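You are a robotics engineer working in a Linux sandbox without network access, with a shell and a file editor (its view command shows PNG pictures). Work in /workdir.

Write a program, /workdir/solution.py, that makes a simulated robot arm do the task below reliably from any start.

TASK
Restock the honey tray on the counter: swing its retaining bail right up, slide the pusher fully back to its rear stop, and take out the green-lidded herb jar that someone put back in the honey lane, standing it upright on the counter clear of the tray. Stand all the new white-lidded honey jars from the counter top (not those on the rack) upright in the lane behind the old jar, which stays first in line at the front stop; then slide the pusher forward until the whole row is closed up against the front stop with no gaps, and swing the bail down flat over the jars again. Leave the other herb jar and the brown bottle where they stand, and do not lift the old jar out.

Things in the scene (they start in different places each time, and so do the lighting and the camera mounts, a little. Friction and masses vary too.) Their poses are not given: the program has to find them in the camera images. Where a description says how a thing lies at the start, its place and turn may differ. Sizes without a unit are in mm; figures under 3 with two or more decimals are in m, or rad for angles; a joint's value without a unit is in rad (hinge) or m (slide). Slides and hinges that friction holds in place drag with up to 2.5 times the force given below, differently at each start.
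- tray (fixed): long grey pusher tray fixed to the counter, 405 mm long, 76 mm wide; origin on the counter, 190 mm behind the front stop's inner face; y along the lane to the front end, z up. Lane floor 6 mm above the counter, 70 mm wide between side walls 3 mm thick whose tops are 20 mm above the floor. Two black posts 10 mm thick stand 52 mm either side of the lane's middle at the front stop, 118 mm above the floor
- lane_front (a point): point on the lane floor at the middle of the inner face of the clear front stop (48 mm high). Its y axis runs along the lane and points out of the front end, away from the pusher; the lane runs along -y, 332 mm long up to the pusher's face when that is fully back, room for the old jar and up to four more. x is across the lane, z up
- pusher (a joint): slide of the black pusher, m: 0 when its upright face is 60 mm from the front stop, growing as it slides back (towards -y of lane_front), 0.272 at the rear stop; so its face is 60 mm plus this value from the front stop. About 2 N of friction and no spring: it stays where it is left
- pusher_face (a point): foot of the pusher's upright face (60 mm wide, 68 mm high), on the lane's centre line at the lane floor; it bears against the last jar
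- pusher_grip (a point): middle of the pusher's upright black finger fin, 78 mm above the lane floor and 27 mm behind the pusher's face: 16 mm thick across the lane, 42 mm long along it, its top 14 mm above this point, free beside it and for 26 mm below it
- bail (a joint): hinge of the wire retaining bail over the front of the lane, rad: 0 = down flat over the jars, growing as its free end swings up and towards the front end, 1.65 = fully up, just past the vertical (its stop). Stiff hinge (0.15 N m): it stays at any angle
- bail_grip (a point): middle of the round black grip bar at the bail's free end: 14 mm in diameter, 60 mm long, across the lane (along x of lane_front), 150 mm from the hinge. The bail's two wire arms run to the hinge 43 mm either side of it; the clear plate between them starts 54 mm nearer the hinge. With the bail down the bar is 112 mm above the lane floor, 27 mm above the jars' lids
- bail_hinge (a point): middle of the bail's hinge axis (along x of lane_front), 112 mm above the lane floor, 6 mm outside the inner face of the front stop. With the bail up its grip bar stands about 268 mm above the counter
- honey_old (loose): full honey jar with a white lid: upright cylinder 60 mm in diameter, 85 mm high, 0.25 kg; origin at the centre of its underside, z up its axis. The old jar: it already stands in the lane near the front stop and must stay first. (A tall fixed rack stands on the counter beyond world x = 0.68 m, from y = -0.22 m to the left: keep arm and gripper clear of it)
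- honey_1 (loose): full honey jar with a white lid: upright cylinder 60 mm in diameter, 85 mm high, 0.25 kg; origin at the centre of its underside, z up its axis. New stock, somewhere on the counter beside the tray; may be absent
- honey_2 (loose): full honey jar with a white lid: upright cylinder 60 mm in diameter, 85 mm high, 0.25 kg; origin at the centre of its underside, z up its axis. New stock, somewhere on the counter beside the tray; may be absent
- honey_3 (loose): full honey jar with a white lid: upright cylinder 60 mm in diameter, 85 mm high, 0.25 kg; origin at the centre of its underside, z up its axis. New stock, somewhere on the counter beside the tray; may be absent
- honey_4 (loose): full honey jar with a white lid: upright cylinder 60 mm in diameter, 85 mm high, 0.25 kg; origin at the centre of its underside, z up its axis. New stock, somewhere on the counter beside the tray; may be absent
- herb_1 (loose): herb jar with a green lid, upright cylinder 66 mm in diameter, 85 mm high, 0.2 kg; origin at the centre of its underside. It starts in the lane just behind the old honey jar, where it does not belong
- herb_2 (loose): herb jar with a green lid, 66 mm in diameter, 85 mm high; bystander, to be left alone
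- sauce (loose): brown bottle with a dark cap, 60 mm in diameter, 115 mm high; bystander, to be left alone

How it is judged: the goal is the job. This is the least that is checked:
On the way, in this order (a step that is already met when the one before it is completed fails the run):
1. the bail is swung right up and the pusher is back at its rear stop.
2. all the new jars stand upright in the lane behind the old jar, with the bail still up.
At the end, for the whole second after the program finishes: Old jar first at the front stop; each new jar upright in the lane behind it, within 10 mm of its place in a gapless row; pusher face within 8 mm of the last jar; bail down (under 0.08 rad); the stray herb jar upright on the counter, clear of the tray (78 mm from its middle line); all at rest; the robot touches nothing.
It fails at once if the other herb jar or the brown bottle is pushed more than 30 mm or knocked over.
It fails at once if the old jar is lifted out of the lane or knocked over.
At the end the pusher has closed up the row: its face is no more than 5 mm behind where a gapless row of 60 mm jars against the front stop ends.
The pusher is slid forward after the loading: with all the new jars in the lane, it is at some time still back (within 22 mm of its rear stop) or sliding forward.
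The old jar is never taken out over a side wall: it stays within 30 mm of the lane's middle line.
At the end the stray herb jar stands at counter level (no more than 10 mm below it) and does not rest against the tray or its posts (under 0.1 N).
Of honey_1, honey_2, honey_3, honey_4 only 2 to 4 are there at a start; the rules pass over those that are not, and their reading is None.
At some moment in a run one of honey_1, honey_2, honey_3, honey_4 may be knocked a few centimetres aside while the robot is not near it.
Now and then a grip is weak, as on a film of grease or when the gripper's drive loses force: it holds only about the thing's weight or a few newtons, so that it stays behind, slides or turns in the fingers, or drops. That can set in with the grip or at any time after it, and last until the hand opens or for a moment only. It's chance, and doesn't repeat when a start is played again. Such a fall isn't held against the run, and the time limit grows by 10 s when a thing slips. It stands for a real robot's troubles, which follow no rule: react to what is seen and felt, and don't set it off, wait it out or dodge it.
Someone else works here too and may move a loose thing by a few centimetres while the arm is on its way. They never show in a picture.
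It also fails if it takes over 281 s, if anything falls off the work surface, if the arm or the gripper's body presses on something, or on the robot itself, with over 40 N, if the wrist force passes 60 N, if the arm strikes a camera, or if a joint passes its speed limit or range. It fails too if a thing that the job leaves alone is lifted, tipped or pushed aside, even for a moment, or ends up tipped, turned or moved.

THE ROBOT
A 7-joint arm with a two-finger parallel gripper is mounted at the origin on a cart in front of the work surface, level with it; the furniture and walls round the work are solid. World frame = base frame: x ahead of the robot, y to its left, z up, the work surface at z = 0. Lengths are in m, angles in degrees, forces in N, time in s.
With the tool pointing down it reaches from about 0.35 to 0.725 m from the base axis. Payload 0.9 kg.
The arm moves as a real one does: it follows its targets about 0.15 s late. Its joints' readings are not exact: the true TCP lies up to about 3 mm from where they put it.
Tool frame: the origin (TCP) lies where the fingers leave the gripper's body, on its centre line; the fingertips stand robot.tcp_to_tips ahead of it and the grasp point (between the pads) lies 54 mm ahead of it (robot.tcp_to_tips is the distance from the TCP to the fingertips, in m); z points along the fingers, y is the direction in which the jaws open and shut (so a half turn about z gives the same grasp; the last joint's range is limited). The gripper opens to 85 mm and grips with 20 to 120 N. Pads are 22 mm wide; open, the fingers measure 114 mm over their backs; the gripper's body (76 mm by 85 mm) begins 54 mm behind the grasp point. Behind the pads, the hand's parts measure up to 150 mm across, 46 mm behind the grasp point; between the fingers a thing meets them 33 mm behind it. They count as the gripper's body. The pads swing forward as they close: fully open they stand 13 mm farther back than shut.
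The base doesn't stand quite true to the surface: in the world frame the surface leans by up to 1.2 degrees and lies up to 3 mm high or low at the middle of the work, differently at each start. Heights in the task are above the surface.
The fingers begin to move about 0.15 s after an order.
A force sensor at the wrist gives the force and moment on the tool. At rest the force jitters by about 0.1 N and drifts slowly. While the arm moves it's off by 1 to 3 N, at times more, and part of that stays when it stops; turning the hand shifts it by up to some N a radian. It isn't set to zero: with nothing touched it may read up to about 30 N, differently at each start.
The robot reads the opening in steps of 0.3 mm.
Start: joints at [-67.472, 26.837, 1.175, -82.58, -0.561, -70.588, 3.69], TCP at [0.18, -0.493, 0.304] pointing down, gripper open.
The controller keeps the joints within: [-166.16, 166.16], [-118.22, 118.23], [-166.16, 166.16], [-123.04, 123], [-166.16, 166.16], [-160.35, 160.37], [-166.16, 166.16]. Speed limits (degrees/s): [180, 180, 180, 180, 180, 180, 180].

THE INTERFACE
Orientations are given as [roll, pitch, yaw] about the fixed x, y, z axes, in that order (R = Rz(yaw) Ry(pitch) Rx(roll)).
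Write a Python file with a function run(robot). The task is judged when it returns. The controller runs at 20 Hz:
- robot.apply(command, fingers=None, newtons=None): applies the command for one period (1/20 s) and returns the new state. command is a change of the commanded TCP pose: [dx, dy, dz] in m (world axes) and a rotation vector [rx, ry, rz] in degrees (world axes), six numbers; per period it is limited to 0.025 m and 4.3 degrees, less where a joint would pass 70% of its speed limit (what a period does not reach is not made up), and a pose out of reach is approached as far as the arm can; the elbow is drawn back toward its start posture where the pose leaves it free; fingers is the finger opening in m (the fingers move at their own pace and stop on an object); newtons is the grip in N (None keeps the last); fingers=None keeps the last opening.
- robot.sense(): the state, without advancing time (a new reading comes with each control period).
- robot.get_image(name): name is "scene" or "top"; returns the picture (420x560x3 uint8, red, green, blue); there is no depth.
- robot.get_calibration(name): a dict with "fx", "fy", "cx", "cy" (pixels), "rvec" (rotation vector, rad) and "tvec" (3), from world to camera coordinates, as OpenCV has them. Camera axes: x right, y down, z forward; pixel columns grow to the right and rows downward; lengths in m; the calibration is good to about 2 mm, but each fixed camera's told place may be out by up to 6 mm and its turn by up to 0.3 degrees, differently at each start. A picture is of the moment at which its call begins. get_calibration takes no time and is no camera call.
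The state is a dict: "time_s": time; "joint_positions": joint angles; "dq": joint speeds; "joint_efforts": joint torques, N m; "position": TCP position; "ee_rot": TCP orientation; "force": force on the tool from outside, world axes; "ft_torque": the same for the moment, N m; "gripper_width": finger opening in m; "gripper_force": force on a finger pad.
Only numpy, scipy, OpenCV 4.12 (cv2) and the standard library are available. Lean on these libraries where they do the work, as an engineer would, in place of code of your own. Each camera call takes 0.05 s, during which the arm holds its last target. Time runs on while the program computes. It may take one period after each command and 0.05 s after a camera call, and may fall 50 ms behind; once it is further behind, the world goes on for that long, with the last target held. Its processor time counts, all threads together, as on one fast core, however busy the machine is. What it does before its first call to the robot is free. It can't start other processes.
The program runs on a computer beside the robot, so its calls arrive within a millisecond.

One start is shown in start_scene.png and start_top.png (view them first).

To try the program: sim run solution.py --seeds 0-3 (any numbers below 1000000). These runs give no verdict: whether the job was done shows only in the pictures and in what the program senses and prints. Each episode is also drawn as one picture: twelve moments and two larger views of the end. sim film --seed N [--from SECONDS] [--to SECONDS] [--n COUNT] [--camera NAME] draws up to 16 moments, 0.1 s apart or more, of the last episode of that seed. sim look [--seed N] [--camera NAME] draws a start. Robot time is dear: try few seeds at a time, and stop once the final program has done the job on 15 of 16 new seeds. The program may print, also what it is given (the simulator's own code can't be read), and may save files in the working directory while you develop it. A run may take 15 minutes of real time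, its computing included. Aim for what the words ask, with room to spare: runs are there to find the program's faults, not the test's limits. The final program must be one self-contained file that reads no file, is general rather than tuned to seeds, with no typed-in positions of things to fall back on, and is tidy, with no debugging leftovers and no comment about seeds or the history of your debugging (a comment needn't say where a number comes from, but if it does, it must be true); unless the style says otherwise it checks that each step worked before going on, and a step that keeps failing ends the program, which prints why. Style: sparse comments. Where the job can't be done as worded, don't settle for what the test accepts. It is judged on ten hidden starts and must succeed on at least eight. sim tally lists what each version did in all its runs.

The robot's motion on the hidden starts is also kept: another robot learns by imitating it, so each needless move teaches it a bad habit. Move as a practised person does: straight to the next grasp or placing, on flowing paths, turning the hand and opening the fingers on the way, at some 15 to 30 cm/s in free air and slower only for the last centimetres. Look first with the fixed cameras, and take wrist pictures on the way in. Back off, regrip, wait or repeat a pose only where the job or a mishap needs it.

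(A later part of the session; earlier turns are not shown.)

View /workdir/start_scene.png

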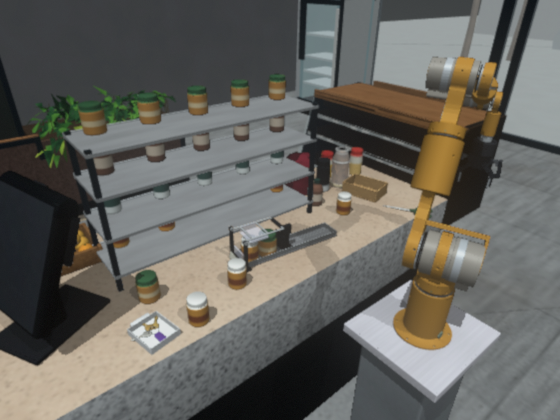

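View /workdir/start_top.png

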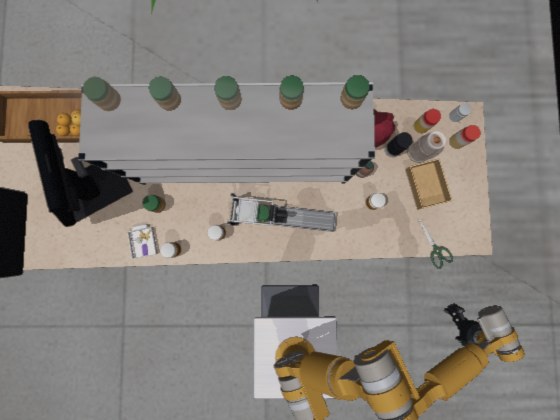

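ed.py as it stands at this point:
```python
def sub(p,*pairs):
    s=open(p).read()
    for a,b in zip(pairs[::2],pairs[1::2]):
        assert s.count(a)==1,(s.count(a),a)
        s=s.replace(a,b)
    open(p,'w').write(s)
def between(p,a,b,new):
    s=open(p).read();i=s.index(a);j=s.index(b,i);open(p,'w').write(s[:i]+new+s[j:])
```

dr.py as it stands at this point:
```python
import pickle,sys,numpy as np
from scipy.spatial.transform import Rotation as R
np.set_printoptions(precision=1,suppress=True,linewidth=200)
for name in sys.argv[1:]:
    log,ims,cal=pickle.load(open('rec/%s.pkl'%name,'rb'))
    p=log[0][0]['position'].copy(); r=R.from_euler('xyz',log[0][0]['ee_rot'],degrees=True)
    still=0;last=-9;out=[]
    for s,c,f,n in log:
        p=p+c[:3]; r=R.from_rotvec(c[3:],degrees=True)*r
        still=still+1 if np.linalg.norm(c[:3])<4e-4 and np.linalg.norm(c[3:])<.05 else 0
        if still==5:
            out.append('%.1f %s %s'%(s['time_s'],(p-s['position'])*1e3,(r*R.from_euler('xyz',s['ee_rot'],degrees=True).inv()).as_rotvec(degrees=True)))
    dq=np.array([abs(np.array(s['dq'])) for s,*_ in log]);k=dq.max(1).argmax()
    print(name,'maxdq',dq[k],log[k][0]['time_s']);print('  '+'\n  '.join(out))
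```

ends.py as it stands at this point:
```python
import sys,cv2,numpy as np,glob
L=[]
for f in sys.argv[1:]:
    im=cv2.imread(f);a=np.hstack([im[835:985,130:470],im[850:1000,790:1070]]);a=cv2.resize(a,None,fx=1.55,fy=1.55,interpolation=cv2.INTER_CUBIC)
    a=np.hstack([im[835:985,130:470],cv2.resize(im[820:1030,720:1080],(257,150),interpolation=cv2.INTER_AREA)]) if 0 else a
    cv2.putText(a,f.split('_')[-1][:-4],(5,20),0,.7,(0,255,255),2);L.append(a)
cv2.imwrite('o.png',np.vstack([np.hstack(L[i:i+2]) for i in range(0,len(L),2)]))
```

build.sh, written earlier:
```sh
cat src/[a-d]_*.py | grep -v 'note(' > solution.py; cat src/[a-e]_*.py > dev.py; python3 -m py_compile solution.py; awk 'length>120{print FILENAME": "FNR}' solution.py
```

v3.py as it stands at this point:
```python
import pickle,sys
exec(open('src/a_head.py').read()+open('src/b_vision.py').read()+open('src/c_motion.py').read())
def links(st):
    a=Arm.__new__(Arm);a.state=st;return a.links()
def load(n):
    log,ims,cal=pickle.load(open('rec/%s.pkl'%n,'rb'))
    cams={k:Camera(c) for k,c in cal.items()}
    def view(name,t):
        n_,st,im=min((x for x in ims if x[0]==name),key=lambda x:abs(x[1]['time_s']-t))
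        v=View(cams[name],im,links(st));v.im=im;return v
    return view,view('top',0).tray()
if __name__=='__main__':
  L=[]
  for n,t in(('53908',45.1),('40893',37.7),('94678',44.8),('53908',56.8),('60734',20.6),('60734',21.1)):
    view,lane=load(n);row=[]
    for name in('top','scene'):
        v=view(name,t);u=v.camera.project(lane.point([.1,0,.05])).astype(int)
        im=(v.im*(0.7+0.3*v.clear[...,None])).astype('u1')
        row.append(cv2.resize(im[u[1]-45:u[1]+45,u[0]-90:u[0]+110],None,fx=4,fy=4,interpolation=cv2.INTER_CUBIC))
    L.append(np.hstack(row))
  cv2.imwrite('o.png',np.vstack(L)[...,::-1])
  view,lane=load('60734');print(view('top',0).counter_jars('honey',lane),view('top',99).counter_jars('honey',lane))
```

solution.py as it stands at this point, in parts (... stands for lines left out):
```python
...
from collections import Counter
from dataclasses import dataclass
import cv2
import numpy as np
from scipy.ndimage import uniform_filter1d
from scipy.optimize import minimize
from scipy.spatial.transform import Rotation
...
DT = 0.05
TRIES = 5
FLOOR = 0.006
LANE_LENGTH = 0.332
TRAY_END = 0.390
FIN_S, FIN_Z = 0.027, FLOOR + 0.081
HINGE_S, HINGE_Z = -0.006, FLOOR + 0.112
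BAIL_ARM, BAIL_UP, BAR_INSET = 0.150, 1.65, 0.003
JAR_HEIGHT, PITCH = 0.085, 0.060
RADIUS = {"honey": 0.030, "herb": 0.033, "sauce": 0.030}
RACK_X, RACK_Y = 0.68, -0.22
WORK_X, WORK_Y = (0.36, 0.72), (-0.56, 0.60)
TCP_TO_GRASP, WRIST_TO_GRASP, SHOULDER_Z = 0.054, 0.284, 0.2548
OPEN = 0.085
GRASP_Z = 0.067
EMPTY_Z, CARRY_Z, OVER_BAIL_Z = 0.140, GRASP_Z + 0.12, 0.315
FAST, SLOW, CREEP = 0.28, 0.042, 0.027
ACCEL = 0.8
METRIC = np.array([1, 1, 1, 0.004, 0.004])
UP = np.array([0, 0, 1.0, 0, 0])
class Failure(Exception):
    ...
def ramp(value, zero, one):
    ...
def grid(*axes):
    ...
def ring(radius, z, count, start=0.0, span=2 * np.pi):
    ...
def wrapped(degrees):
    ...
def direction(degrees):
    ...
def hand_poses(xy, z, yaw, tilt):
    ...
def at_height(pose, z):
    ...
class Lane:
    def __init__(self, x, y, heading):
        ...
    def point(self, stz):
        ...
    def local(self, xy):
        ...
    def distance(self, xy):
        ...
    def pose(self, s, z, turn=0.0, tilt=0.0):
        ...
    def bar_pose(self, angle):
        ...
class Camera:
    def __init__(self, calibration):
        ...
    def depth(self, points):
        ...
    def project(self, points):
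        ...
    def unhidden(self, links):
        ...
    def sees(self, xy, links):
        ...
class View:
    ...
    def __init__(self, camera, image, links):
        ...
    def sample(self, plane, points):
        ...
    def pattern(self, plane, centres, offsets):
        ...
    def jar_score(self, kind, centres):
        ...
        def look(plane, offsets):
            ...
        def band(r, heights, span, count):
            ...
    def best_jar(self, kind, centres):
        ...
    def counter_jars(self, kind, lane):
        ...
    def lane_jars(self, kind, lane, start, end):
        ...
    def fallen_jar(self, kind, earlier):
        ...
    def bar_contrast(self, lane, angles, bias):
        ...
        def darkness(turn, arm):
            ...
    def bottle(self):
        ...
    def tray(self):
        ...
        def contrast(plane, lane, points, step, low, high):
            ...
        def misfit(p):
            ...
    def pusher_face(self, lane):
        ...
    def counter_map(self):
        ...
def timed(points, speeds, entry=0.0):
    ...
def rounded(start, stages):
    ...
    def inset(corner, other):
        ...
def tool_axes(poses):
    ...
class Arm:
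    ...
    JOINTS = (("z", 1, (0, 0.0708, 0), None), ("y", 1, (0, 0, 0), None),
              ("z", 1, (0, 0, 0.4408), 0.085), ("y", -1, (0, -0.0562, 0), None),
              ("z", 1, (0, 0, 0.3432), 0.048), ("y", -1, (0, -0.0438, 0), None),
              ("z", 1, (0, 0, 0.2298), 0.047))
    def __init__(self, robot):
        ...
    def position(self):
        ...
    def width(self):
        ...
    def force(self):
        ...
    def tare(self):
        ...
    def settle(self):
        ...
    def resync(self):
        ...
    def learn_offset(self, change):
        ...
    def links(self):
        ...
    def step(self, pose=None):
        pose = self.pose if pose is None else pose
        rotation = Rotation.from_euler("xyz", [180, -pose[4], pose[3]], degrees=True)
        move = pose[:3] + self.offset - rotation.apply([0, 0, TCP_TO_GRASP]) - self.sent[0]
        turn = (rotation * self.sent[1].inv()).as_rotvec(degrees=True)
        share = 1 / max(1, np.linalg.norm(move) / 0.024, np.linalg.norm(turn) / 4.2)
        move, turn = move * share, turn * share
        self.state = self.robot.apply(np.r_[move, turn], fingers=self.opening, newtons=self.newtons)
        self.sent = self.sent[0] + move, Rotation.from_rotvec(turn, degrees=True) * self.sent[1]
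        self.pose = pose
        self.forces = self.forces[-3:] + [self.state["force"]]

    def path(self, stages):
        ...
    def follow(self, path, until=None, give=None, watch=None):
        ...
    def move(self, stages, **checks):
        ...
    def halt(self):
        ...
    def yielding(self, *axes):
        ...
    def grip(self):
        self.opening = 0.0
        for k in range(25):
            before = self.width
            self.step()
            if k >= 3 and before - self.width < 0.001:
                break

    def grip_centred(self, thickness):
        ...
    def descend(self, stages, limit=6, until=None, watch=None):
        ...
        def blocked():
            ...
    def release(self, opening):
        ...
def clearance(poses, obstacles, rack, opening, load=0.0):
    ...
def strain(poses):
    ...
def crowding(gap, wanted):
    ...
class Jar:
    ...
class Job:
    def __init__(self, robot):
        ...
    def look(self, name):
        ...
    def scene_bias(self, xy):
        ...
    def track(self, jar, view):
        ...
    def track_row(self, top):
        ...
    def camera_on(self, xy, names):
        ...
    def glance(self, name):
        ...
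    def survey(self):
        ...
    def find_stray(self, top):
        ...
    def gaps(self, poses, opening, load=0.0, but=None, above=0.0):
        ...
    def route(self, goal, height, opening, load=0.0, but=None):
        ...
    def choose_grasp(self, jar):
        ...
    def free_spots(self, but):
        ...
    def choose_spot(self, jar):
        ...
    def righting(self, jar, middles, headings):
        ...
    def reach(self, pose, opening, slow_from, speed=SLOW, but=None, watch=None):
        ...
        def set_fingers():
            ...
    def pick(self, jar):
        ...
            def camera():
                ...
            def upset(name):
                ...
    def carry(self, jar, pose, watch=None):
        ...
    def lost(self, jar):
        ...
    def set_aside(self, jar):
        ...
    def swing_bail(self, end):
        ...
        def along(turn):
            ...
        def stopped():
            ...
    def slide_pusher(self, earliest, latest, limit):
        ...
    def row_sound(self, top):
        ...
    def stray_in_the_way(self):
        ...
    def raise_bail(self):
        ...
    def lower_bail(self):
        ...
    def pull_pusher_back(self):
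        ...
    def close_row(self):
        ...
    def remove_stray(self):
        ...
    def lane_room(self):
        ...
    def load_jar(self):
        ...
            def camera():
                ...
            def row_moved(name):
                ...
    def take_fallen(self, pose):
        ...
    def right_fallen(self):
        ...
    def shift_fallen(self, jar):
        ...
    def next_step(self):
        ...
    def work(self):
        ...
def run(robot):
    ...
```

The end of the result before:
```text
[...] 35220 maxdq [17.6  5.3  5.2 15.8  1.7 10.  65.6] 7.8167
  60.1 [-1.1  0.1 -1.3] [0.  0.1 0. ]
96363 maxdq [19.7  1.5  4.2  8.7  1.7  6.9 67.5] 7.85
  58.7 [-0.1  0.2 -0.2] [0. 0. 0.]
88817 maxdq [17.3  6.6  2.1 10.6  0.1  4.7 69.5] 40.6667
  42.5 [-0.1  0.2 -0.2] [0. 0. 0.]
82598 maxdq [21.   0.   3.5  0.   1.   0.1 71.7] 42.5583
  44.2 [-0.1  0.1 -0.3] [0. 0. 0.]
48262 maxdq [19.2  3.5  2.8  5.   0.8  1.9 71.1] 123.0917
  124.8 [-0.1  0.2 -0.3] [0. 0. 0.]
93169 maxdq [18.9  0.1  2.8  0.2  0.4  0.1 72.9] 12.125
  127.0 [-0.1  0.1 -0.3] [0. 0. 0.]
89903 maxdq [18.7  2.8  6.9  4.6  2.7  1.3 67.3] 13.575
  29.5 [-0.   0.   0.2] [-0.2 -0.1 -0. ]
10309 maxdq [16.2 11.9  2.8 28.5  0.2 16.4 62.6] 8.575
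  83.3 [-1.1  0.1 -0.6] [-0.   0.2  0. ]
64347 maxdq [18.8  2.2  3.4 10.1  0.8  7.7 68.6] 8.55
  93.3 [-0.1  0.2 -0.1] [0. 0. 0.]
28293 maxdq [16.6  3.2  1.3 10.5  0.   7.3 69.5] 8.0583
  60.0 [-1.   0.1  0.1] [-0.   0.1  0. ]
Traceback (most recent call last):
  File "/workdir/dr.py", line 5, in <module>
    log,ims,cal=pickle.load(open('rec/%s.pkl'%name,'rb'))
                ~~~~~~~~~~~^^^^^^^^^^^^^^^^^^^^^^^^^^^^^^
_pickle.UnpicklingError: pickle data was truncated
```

```bash
cd /workdir; python3 - <<'E'
import pickle,numpy as np,glob,os
np.set_printoptions(precision=1,suppress=True,linewidth=220)
for f in sorted(glob.glob('rec/*.pkl'),key=os.path.getmtime)[-24:]:
    try: log,ims,cal=pickle.load(open(f,'rb'))
    except Exception: continue
    dq=np.array([abs(np.array(s['dq'])) for s,*_ in log]).max(0)
    p=log[0][0]['position'].copy();tw=[]
    for s,c,*_ in log:
        sw=np.degrees(abs(p[0]*c[1]-p[1]*c[0])/(p[:2]@p[:2])); tw.append(np.linalg.norm(c[3:])+1.8*sw); p=p+c[:3]
    tw=np.array(tw)
    print(f,dq,'twist max %.1f n>5.5 %d'%(tw.max(),(tw>5.5).sum()))
E
df -h /workdir | tail -1
```

```text
rec/60734.pkl [31.4 27.3  8.6 50.5  7.3 31.8 64.6] twist max 4.6 n>5.5 0
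rec/40893.pkl [34.4 27.4 17.6 54.4 13.  37.1 69.1] twist max 5.3 n>5.5 0
rec/94678.pkl [34.8 31.6 16.1 57.3 23.  36.  65.7] twist max 6.8 n>5.5 4
rec/53908.pkl [36.2 30.6 12.1 51.3 12.1 37.3 71.5] twist max 6.3 n>5.5 8
rec/67982.pkl [42.2 34.7 11.  61.4  9.3 34.2 66.5] twist max 6.3 n>5.5 9
rec/81339.pkl [36.3 30.2 22.9 52.2 31.8 35.9 64.2] twist max 6.8 n>5.5 14
rec/23905.pkl [37.9 30.7 23.7 45.6 34.9 31.4 65.2] twist max 6.5 n>5.5 8
rec/28293.pkl [35.1 37.3 17.8 49.7 14.  37.3 69.5] twist max 7.4 n>5.5 4
rec/64347.pkl [39.6 45.3 29.8 53.8 42.3 35.9 68.6] twist max 4.9 n>5.5 0
rec/10309.pkl [41.8 46.6 23.1 58.6 42.6 35.1 62.6] twist max 6.0 n>5.5 5
rec/89903.pkl [29.1 35.7 11.5 51.   8.7 33.8 67.3] twist max 4.4 n>5.5 0
rec/93169.pkl [42.9 52.7 26.8 66.4 46.2 45.1 72.9] twist max 7.5 n>5.5 2
rec/48262.pkl [43.  48.3 32.1 58.5 46.3 36.  71.1] twist max 6.0 n>5.5 4
rec/82598.pkl [33.5 24.9 15.4 42.6 13.7 37.  71.7] twist max 6.1 n>5.5 9
rec/88817.pkl [35.5 30.6 10.7 55.6  8.3 36.8 69.5] twist max 6.0 n>5.5 3
rec/96363.pkl [38.9 34.6 12.2 64.1 10.8 35.2 67.5] twist max 5.8 n>5.5 4
rec/35220.pkl [41.  35.  11.4 55.1 14.6 31.8 65.6] twist max 5.3 n>5.5 0
rec/89950.pkl [43.7 38.1 17.3 63.1 19.7 35.9 98.8] twist max 7.5 n>5.5 17
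/dev/vda        252G  3.3G   78G   4% /
```

```bash
cd /workdir; python3 - <<'E'
from ed import sub
sub('src/c_motion.py',
"""        share = 1 / max(1, np.linalg.norm(move) / 0.024, np.linalg.norm(turn) / 4.2)
""",
"""        # The controller drops what is too fast, and the last joint also has to undo the base's swing.
        x, y, _ = self.sent[0]
        twist = turn[2] - 1.8 * np.degrees((x * move[1] - y * move[0]) / (x * x + y * y))
        share = 1 / max(1, np.linalg.norm(move) / 0.024, np.linalg.norm(turn) / 4.2, abs(twist) / 5.4)
""")
sub('src/c_motion.py',
"""            if k >= 3 and before - self.width < 0.001:
                break
""",
"""            if k >= 3 and before - self.width < 0.001:
                break
        self.resync()
""")
E
sh build.sh; grep -n "twist\|resync" solution.py; sim run dev.py --seeds 112 2>&1 | grep -v route | tail -32; python3 dr.py 89950
```

```text
451:    def resync(self):
489:        twist = turn[2] - 1.8 * np.degrees((x * move[1] - y * move[0]) / (x * x + y * y))
490:        share = 1 / max(1, np.linalg.norm(move) / 0.024, np.linalg.norm(turn) / 4.2, abs(twist) / 5.4)
543:        self.resync()
616:    twist = abs(np.degrees(np.arctan2(wrist[..., 1], wrist[..., 0])) - poses[..., 3])
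617:    twist += 0.5 * abs(poses[..., 4])
618:    return 20 * np.maximum(reach - 0.735, 0) + 40 * np.maximum(0.405 - reach, 0) + 0.1 * np.maximum(twist - 148, 0)
729:        arm.resync()
    19.76 carry True [ 0.0012 -0.0006  0.0032] [-3.3538  1.0922 17.1669] 0.0652
    19.96 STEP ('load_jar', 3)
    19.96 grasp [ 0.5967 -0.2968  0.067  79.3456 10.    ] 0.085 0.08
    23.16 row 0.0354 [0.0354 0.7008]
    23.51 picked 0.0593 [-0.5192  0.3527  9.7688] True
    25.01 row 0.0354 [0.0354 0.694 ]
    25.41 row 0.0354 [0.0354 0.7005]
    27.41 carry True [0.0002 0.0002 0.0023] [-7.0461 -0.0844 31.7302] 0.0593
    27.61 STEP ('load_jar', 2)
    27.61 grasp [ 0.5142  0.4167  0.067  79.3456  0.    ] 0.085 0.0
    30.96 row 0.1064 [0.1056 0.91  ]
    31.31 picked 0.0593 [-0.1196  0.1963 10.5583] True
    32.86 row 0.1056 [0.1054 0.9366]
    35.26 carry True [ 0.0002 -0.0002  0.0037] [-6.1268  1.9342 31.8027] 0.0593
    35.46 STEP ('load_jar', 1)
    35.46 grasp [  0.497    0.2993   0.067  -60.6544  10.    ] 0.085 0.4741
    39.71 row 0.1767 [0.1739 0.8832]
    40.06 picked 0.0593 [-0.6866 -0.062  -1.0355] True
    41.86 row 0.1739 [0.1739 0.8934]
    42.26 row 0.1739 [0.1738 0.9064]
    44.91 carry True [0.0003 0.0006 0.001 ] [-6.3254  2.3528 30.9807] 0.0593
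    45.11 STEP ('close_row', 0)
    49.41 pusher True 0.2403 [ -0.4123 -26.8683  -0.4239] 0.0155 [-0.0044 -0.0065  0.    ]
    The row closed up 240 mm behind the front stop.
    49.66 STEP ('lower_bail', 0)
    52.81 sound [0.8664 0.7282 0.8254] 0.2399 Jar(kind='herb', xy=array([0.5983, 0.0257]), base=0.0, heading=0.0, missing=False)
    55.61 bail True -0.0186 [-4.3181  2.7414 27.5164] 0.0131 [-0.0044 -0.0065  0.    ]
    The bail met its stop at -0.02 rad.
    The tray is restocked.
    rec/89950.pkl 33 pictures
seed 112 drawn, picture: /workdir/pics/film_59_112.png
1 run
89950 maxdq [ 44.6   2.9  11.2   0.4  19.8   0.1 104.2] 42.2583
  4.3 [ 0.7  0.4 -0.3] [ 0. -0. -0.]
  10.5 [ 0.5  0.3 -0.5] [-0.1 -0.1 -0. ]
  16.4 [-0.1  0.3 -0.7] [-0.1  0.  -0. ]
  23.4 [ 0.1  0.1 -0.5] [-0.1 -0.  -0. ]
  31.2 [-0.5  0.7 -0.7] [-0.1  0.   0. ]
  40.0 [0.2 0.7 1.1] [ 0.2 -0.1  0. ]
  47.2 [ 0.1  0.5 -0.7] [-0.1  0.   0. ]
  53.1 [-0.1  0.2 -0.1] [0. 0. 0.]
```

```bash
cd /workdir; sim run solution.py --seeds 118-125 2>&1 | cut -c1-260
```

```text
seed 118: ran (64.16 s, 0.26 s of it while the program computed)
  peaks (forces smoothed over 0.04 s; joint_speed as a share of its limit): {'wrist_N': 36.86, 'joint_speed': 0.38}; upsets: ['honey_1 was moved 15 mm at 12.0 s', 'honey_2 knocked at 23.5 s']
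  printed:
    The bail met its stop at 1.64 rad.
    The row closed up 300 mm behind the front stop.
    The bail met its stop at 0.01 rad.
    The tray is restocked.
seed 119: ran (57.06 s, 0.41 s of it while the program computed)
  peaks (forces smoothed over 0.04 s; joint_speed as a share of its limit): {'wrist_N': 33.33, 'joint_speed': 0.36}; upsets: ['honey_1 was moved 27 mm at 18.5 s', 'honey_2 knocked at 49.8 s']
  printed:
    The bail met its stop at 1.64 rad.
    The step 'load_jar' did not go as planned; looking again.
    The row closed up 240 mm behind the front stop.
    The bail met its stop at -0.05 rad.
    The tray is restocked.
seed 120: ran (64.28 s, 0.23 s of it while the program computed)
  peaks (forces smoothed over 0.04 s; joint_speed as a share of its limit): {'wrist_N': 31.25, 'joint_speed': 0.36}
  printed:
    The bail met its stop at 1.66 rad.
    The herb jar slipped out of the fingers.
    The row closed up 299 mm behind the front stop.
    The bail met its stop at 0.02 rad.
    The tray is restocked.
seed 121: ran (58.75 s, 0.25 s of it while the program computed)
  peaks (forces smoothed over 0.04 s; joint_speed as a share of its limit): {'wrist_N': 36.14, 'joint_speed': 0.4}; upsets: ['honey_1 was moved 15 mm at 9.0 s']
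  printed:
    The bail met its stop at 1.64 rad.
    The honey jar slipped out of the fingers.
    The row closed up 240 mm behind the front stop.
    The bail met its stop at 0.01 rad.
    The tray is restocked.
seed 122: ran (62.26 s, 0.21 s of it while the program computed)
  peaks (forces smoothed over 0.04 s; joint_speed as a share of its limit): {'wrist_N': 33.15, 'joint_speed': 0.37}; upsets: ['honey_1 was moved 25 mm at 11.5 s', 'honey_4 knocked at 37.7 s']
  printed:
    The bail met its stop at 1.66 rad.
    The honey jar slipped out of the fingers.
    The row closed up 240 mm behind the front stop.
    The step 'lower_bail' did not go as planned; looking again.
    The bail met its stop at 0.00 rad.
    The tray is restocked.
seed 123: ran (62.13 s, 0.48 s of it while the program computed)
  peaks (forces smoothed over 0.04 s; joint_speed as a share of its limit): {'wrist_N': 33.09, 'joint_speed': 0.4}; upsets: ['honey_1 was moved 18 mm at 18.0 s', 'honey_4 knocked at 55.5 s']
  printed:
    The bail met its stop at 1.64 rad.
    The row closed up 300 mm behind the front stop.
    The bail met its stop at -0.02 rad.
    The tray is restocked.
seed 124: ran (54.86 s, 0.36 s of it while the program computed)
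  peaks (forces smoothed over 0.04 s; joint_speed as a share of its limit): {'wrist_N': 32.21, 'joint_speed': 0.37}; upsets: ['honey_3 knocked at 25.6 s']
  printed:
    The bail met its stop at 1.64 rad.
    The row closed up 240 mm behind the front stop.
    The bail met its stop at 0.01 rad.
    The tray is restocked.
seed 125: ran (61.46 s, 0.46 s of it while the program computed)
  peaks (forces smoothed over 0.04 s; joint_speed as a share of its limit): {'wrist_N': 31.35, 'joint_speed': 0.36}; upsets: ['honey_1 was moved 32 mm at 11.8 s']
  printed:
    The bail met its stop at 1.64 rad.
    The row closed up 300 mm behind the front stop.
    The bail met its stop at -0.02 rad.
    The tray is restocked.
seed 118 drawn, picture: /workdir/pics/film_67_118.png
seed 119 drawn, picture: /workdir/pics/film_67_119.png
seed 120 drawn, picture: /workdir/pics/film_67_120.png
seed 121 drawn, picture: /workdir/pics/film_67_121.png
seed 122 drawn, picture: /workdir/pics/film_67_122.png
seed 123 drawn, picture: /workdir/pics/film_67_123.png
seed 124 drawn, picture: /workdir/pics/film_67_124.png
seed 125 drawn, picture: /workdir/pics/film_67_125.png
8 run
```

```bash
cd /workdir; python3 ends.py pics/film_67_1{18,19,20,21,22,23,24,25}.png
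```

View /workdir/o.png

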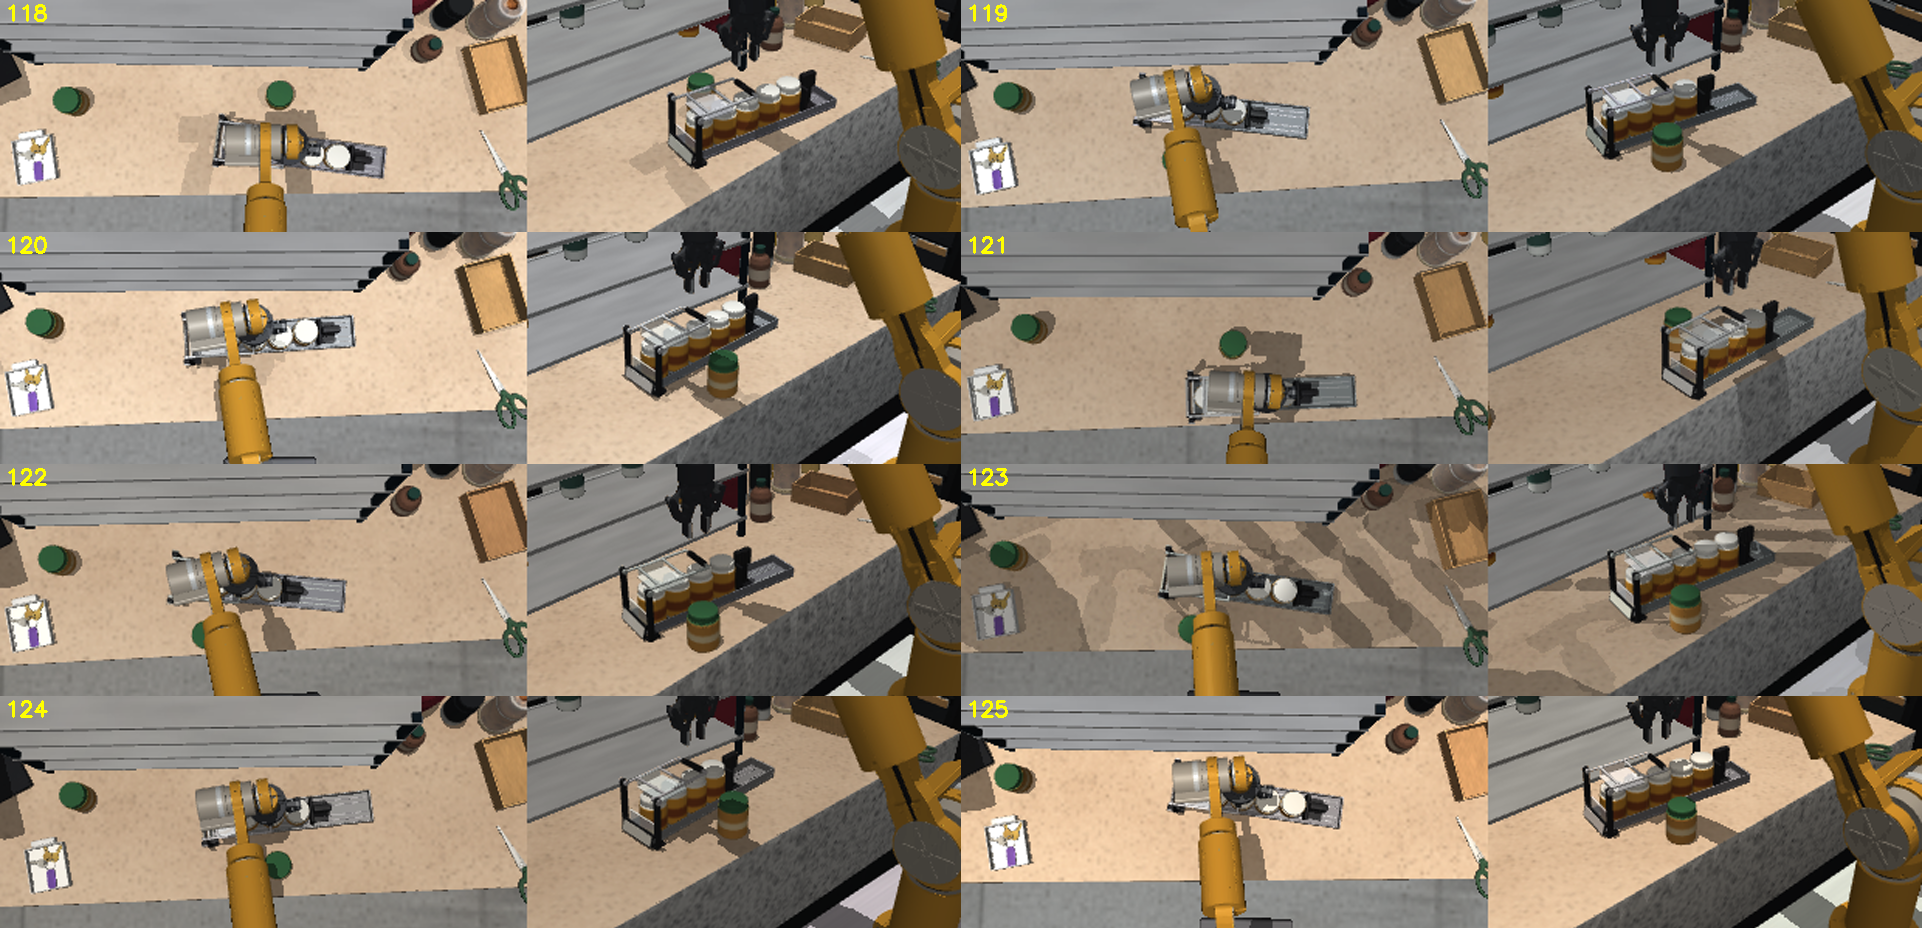

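```bash
cd /workdir; sim run dev.py --seeds 119,122 2>&1 | grep -v "route\| row " | cut -c1-200
```

```text
seed 119: ran (56.93 s, 0.18 s of it while the program computed)
  peaks (forces smoothed over 0.04 s; joint_speed as a share of its limit): {'wrist_N': 33.34, 'joint_speed': 0.36}; upsets: ['honey_1 was moved 27 mm at 18.3 s', 'honey_2 knocked at 49.5 s']
  printed:
    0.05 STEP ('raise_bail', 3)
    6.98 bail True 1.6415 [  0.1519 -10.0381   5.1676] 0.0131 [-0.0013 -0.0087  0.    ]
    The bail met its stop at 1.64 rad.
    7.23 STEP ('pull_pusher_back', 3)
    13.28 pusher True 0.3344 [-1.2285 15.8081  5.3555] 0.0155 [-0.0019 -0.0086  0.    ]
    13.33 lane [0.0415] Jar(kind='herb', xy=array([0.5712, 0.1255]), base=0.006, heading=0.0, missing=False)
    13.58 STEP ('remove_stray', 3)
    13.58 grasp [ 0.5712  0.1255  0.073  81.7295  0.    ] 0.085 0.0
    16.48 picked 0.0655 [ 1.1249  1.1185 10.5438] True
    19.43 carry True [ 0.0005 -0.0002  0.0007] [-6.5596  0.1498 36.7971] 0.0655
    19.63 STEP ('load_jar', 3)
    19.63 grasp [ 0.5018  0.3512  0.067  81.7295  0.    ] 0.085 0.0
    20.08 cut False True [ 0.8672 -1.2322  2.2884]
    The step 'load_jar' did not go as planned; looking again.
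    21.58 survey 0.332 [0.0415] [ 0.4752  0.3454  0.4762 -0.4162  0.6168 -0.3202] Jar(kind='herb', xy=array([0.45 , 0.159]), base=0.0, heading=0.0, missing=False) None []
    21.58 STEP ('load_jar', 3)
    21.58 grasp [ 0.4752  0.3454  0.067  81.7295  0.    ] 0.085 0.0
    24.73 picked 0.0593 [-1.0662 -0.063  10.4322] True
    28.38 carry True [ 0.0004 -0.0002 -0.0005] [-3.8825  1.3423 21.415 ] 0.0593
    28.58 STEP ('load_jar', 2)
    28.58 grasp [ 0.4762 -0.4162  0.067  81.7295  0.    ] 0.085 0.0
    32.63 picked 0.0593 [-0.0228  2.3465  7.5595] True
    36.68 carry True [ 0.0008 -0.0004  0.0044] [-3.9298  0.3801 22.329 ] 0.0593
    36.88 STEP ('load_jar', 1)
    36.88 grasp [ 0.6168 -0.3203  0.067  71.7295 10.    ] 0.085 0.114
    40.38 picked 0.0593 [-0.1884  0.7722  6.8416] True
    43.88 carry True [ 0.0003 -0.0002  0.0026] [-4.4225  0.2496 25.0085] 0.0593
    44.08 STEP ('close_row', 0)
    48.43 pusher True 0.2399 [ -0.7574 -25.7206  -3.3113] 0.0155 [-0.002  -0.0085  0.    ]
    48.68 STEP ('lower_bail', 0)
    51.83 sound [0.8371 0.7749 0.8709] 0.241 Jar(kind='herb', xy=array([0.4501, 0.1592]), base=0.0, heading=0.0, missing=False)
    54.68 bail True -0.0488 [-2.5405  4.4857 12.5612] 0.0135 [-0.002  -0.0085  0.    ]
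    The bail met its stop at -0.05 rad.
    The tray is restocked.
    rec/15877.pkl 29 pictures
seed 122: ran (62.32 s, 0.17 s of it while the program computed)
  peaks (forces smoothed over 0.04 s; joint_speed as a share of its limit): {'wrist_N': 33.13, 'joint_speed': 0.37}; upsets: ['honey_1 was moved 25 mm at 11.4 s', 'honey_4 knocked at 37.7 s']
  printed:
    0.05 STEP ('raise_bail', 3)
    6.92 bail True 1.6566 [ 2.2253 -9.3512  5.7006] 0.0131 [0.0003 0.0024 0.    ]
    The bail met its stop at 1.66 rad.
    7.17 STEP ('pull_pusher_back', 3)
    12.97 pusher True 0.3338 [-2.8326 16.7869  6.1885] 0.0155 [0.005  0.0019 0.    ]
    13.02 moved True [ 0.4853 -0.2479] [-0.003  -0.0246] 0.9542
    13.02 lane [0.0364] Jar(kind='herb', xy=array([0.5194, 0.1305]), base=0.006, heading=0.0, missing=False)
    13.27 STEP ('remove_stray', 3)
    13.27 grasp [ 0.5194  0.1305  0.073  83.2271  0.    ] 0.085 0.0
    16.17 picked 0.0655 [ 0.2364  1.7135 12.1958] True
    19.12 carry True [ 0.0003 -0.0001  0.0002] [-6.1968 -0.265  36.865 ] 0.0655
    19.32 STEP ('load_jar', 3)
    19.32 grasp [ 0.5175  0.3989  0.067  83.2271  0.    ] 0.085 0.0
    22.57 picked 0.0593 [-0.6647  1.431   9.4042] True
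    23.07 carry False [-0.0035  0.2696  0.0424] [ 0.5895  0.9628 -1.4202] 0.048
    The honey jar slipped out of the fingers.
    23.07 STEP ('load_jar', 3)
    23.07 grasp [ 0.5175  0.3989  0.067  83.2271  0.    ] 0.085 0.0
    25.12 picked 0.0593 [-1.5828  0.4055  8.0116] True
    28.87 carry True [ 0.0005 -0.0002  0.0027] [-3.5813  0.4579 24.5564] 0.0593
    29.07 STEP ('load_jar', 2)
    29.07 grasp [ 0.4823 -0.2725  0.067  83.2271  0.    ] 0.085 0.0
    32.62 picked 0.0593 [-0.1953  0.9245  8.7963] True
    36.32 carry True [ 0.0005 -0.0003 -0.0016] [-3.6266  1.1599 25.6999] 0.0593
    36.52 STEP ('load_jar', 1)
    36.52 grasp [ 0.5643 -0.4286  0.067  83.2271  0.    ] 0.085 0.1178
    40.37 picked 0.0593 [-0.019   1.3449  7.0026] True
    44.42 carry True [ 0.0006 -0.0004 -0.0024] [-4.6474  1.8208 27.1901] 0.0593
    44.62 STEP ('close_row', 0)
    48.87 pusher True 0.2401 [ -0.7549 -26.4061  -3.5216] 0.0155 [0.0051 0.0019 0.    ]
    49.12 STEP ('lower_bail', 0)
    52.27 sound [0.8305 0.8044 0.8382] 0.2394 Jar(kind='herb', xy=array([0.4045, 0.1741]), base=0.0, heading=0.0, missing=np.False_)
    55.22 bail False -0.0563 [-3.816   2.3789 22.0647] 0.0131 [0.0051 0.0019 0.    ]
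    The step 'lower_bail' did not go as planned; looking again.
    57.17 survey bail 0.0
    57.17 STEP ('lower_bail', 0)
    60.07 bail True 0.0027 [-3.6852  0.8352  9.6276] 0.0131 [0.0051 0.0019 0.    ]
    The bail met its stop at 0.00 rad.
    The tray is restocked.
    rec/30462.pkl 30 pictures
seed 119 drawn, picture: /workdir/pics/film_69_119.png
seed 122 drawn, picture: /workdir/pics/film_69_122.png
2 run
```

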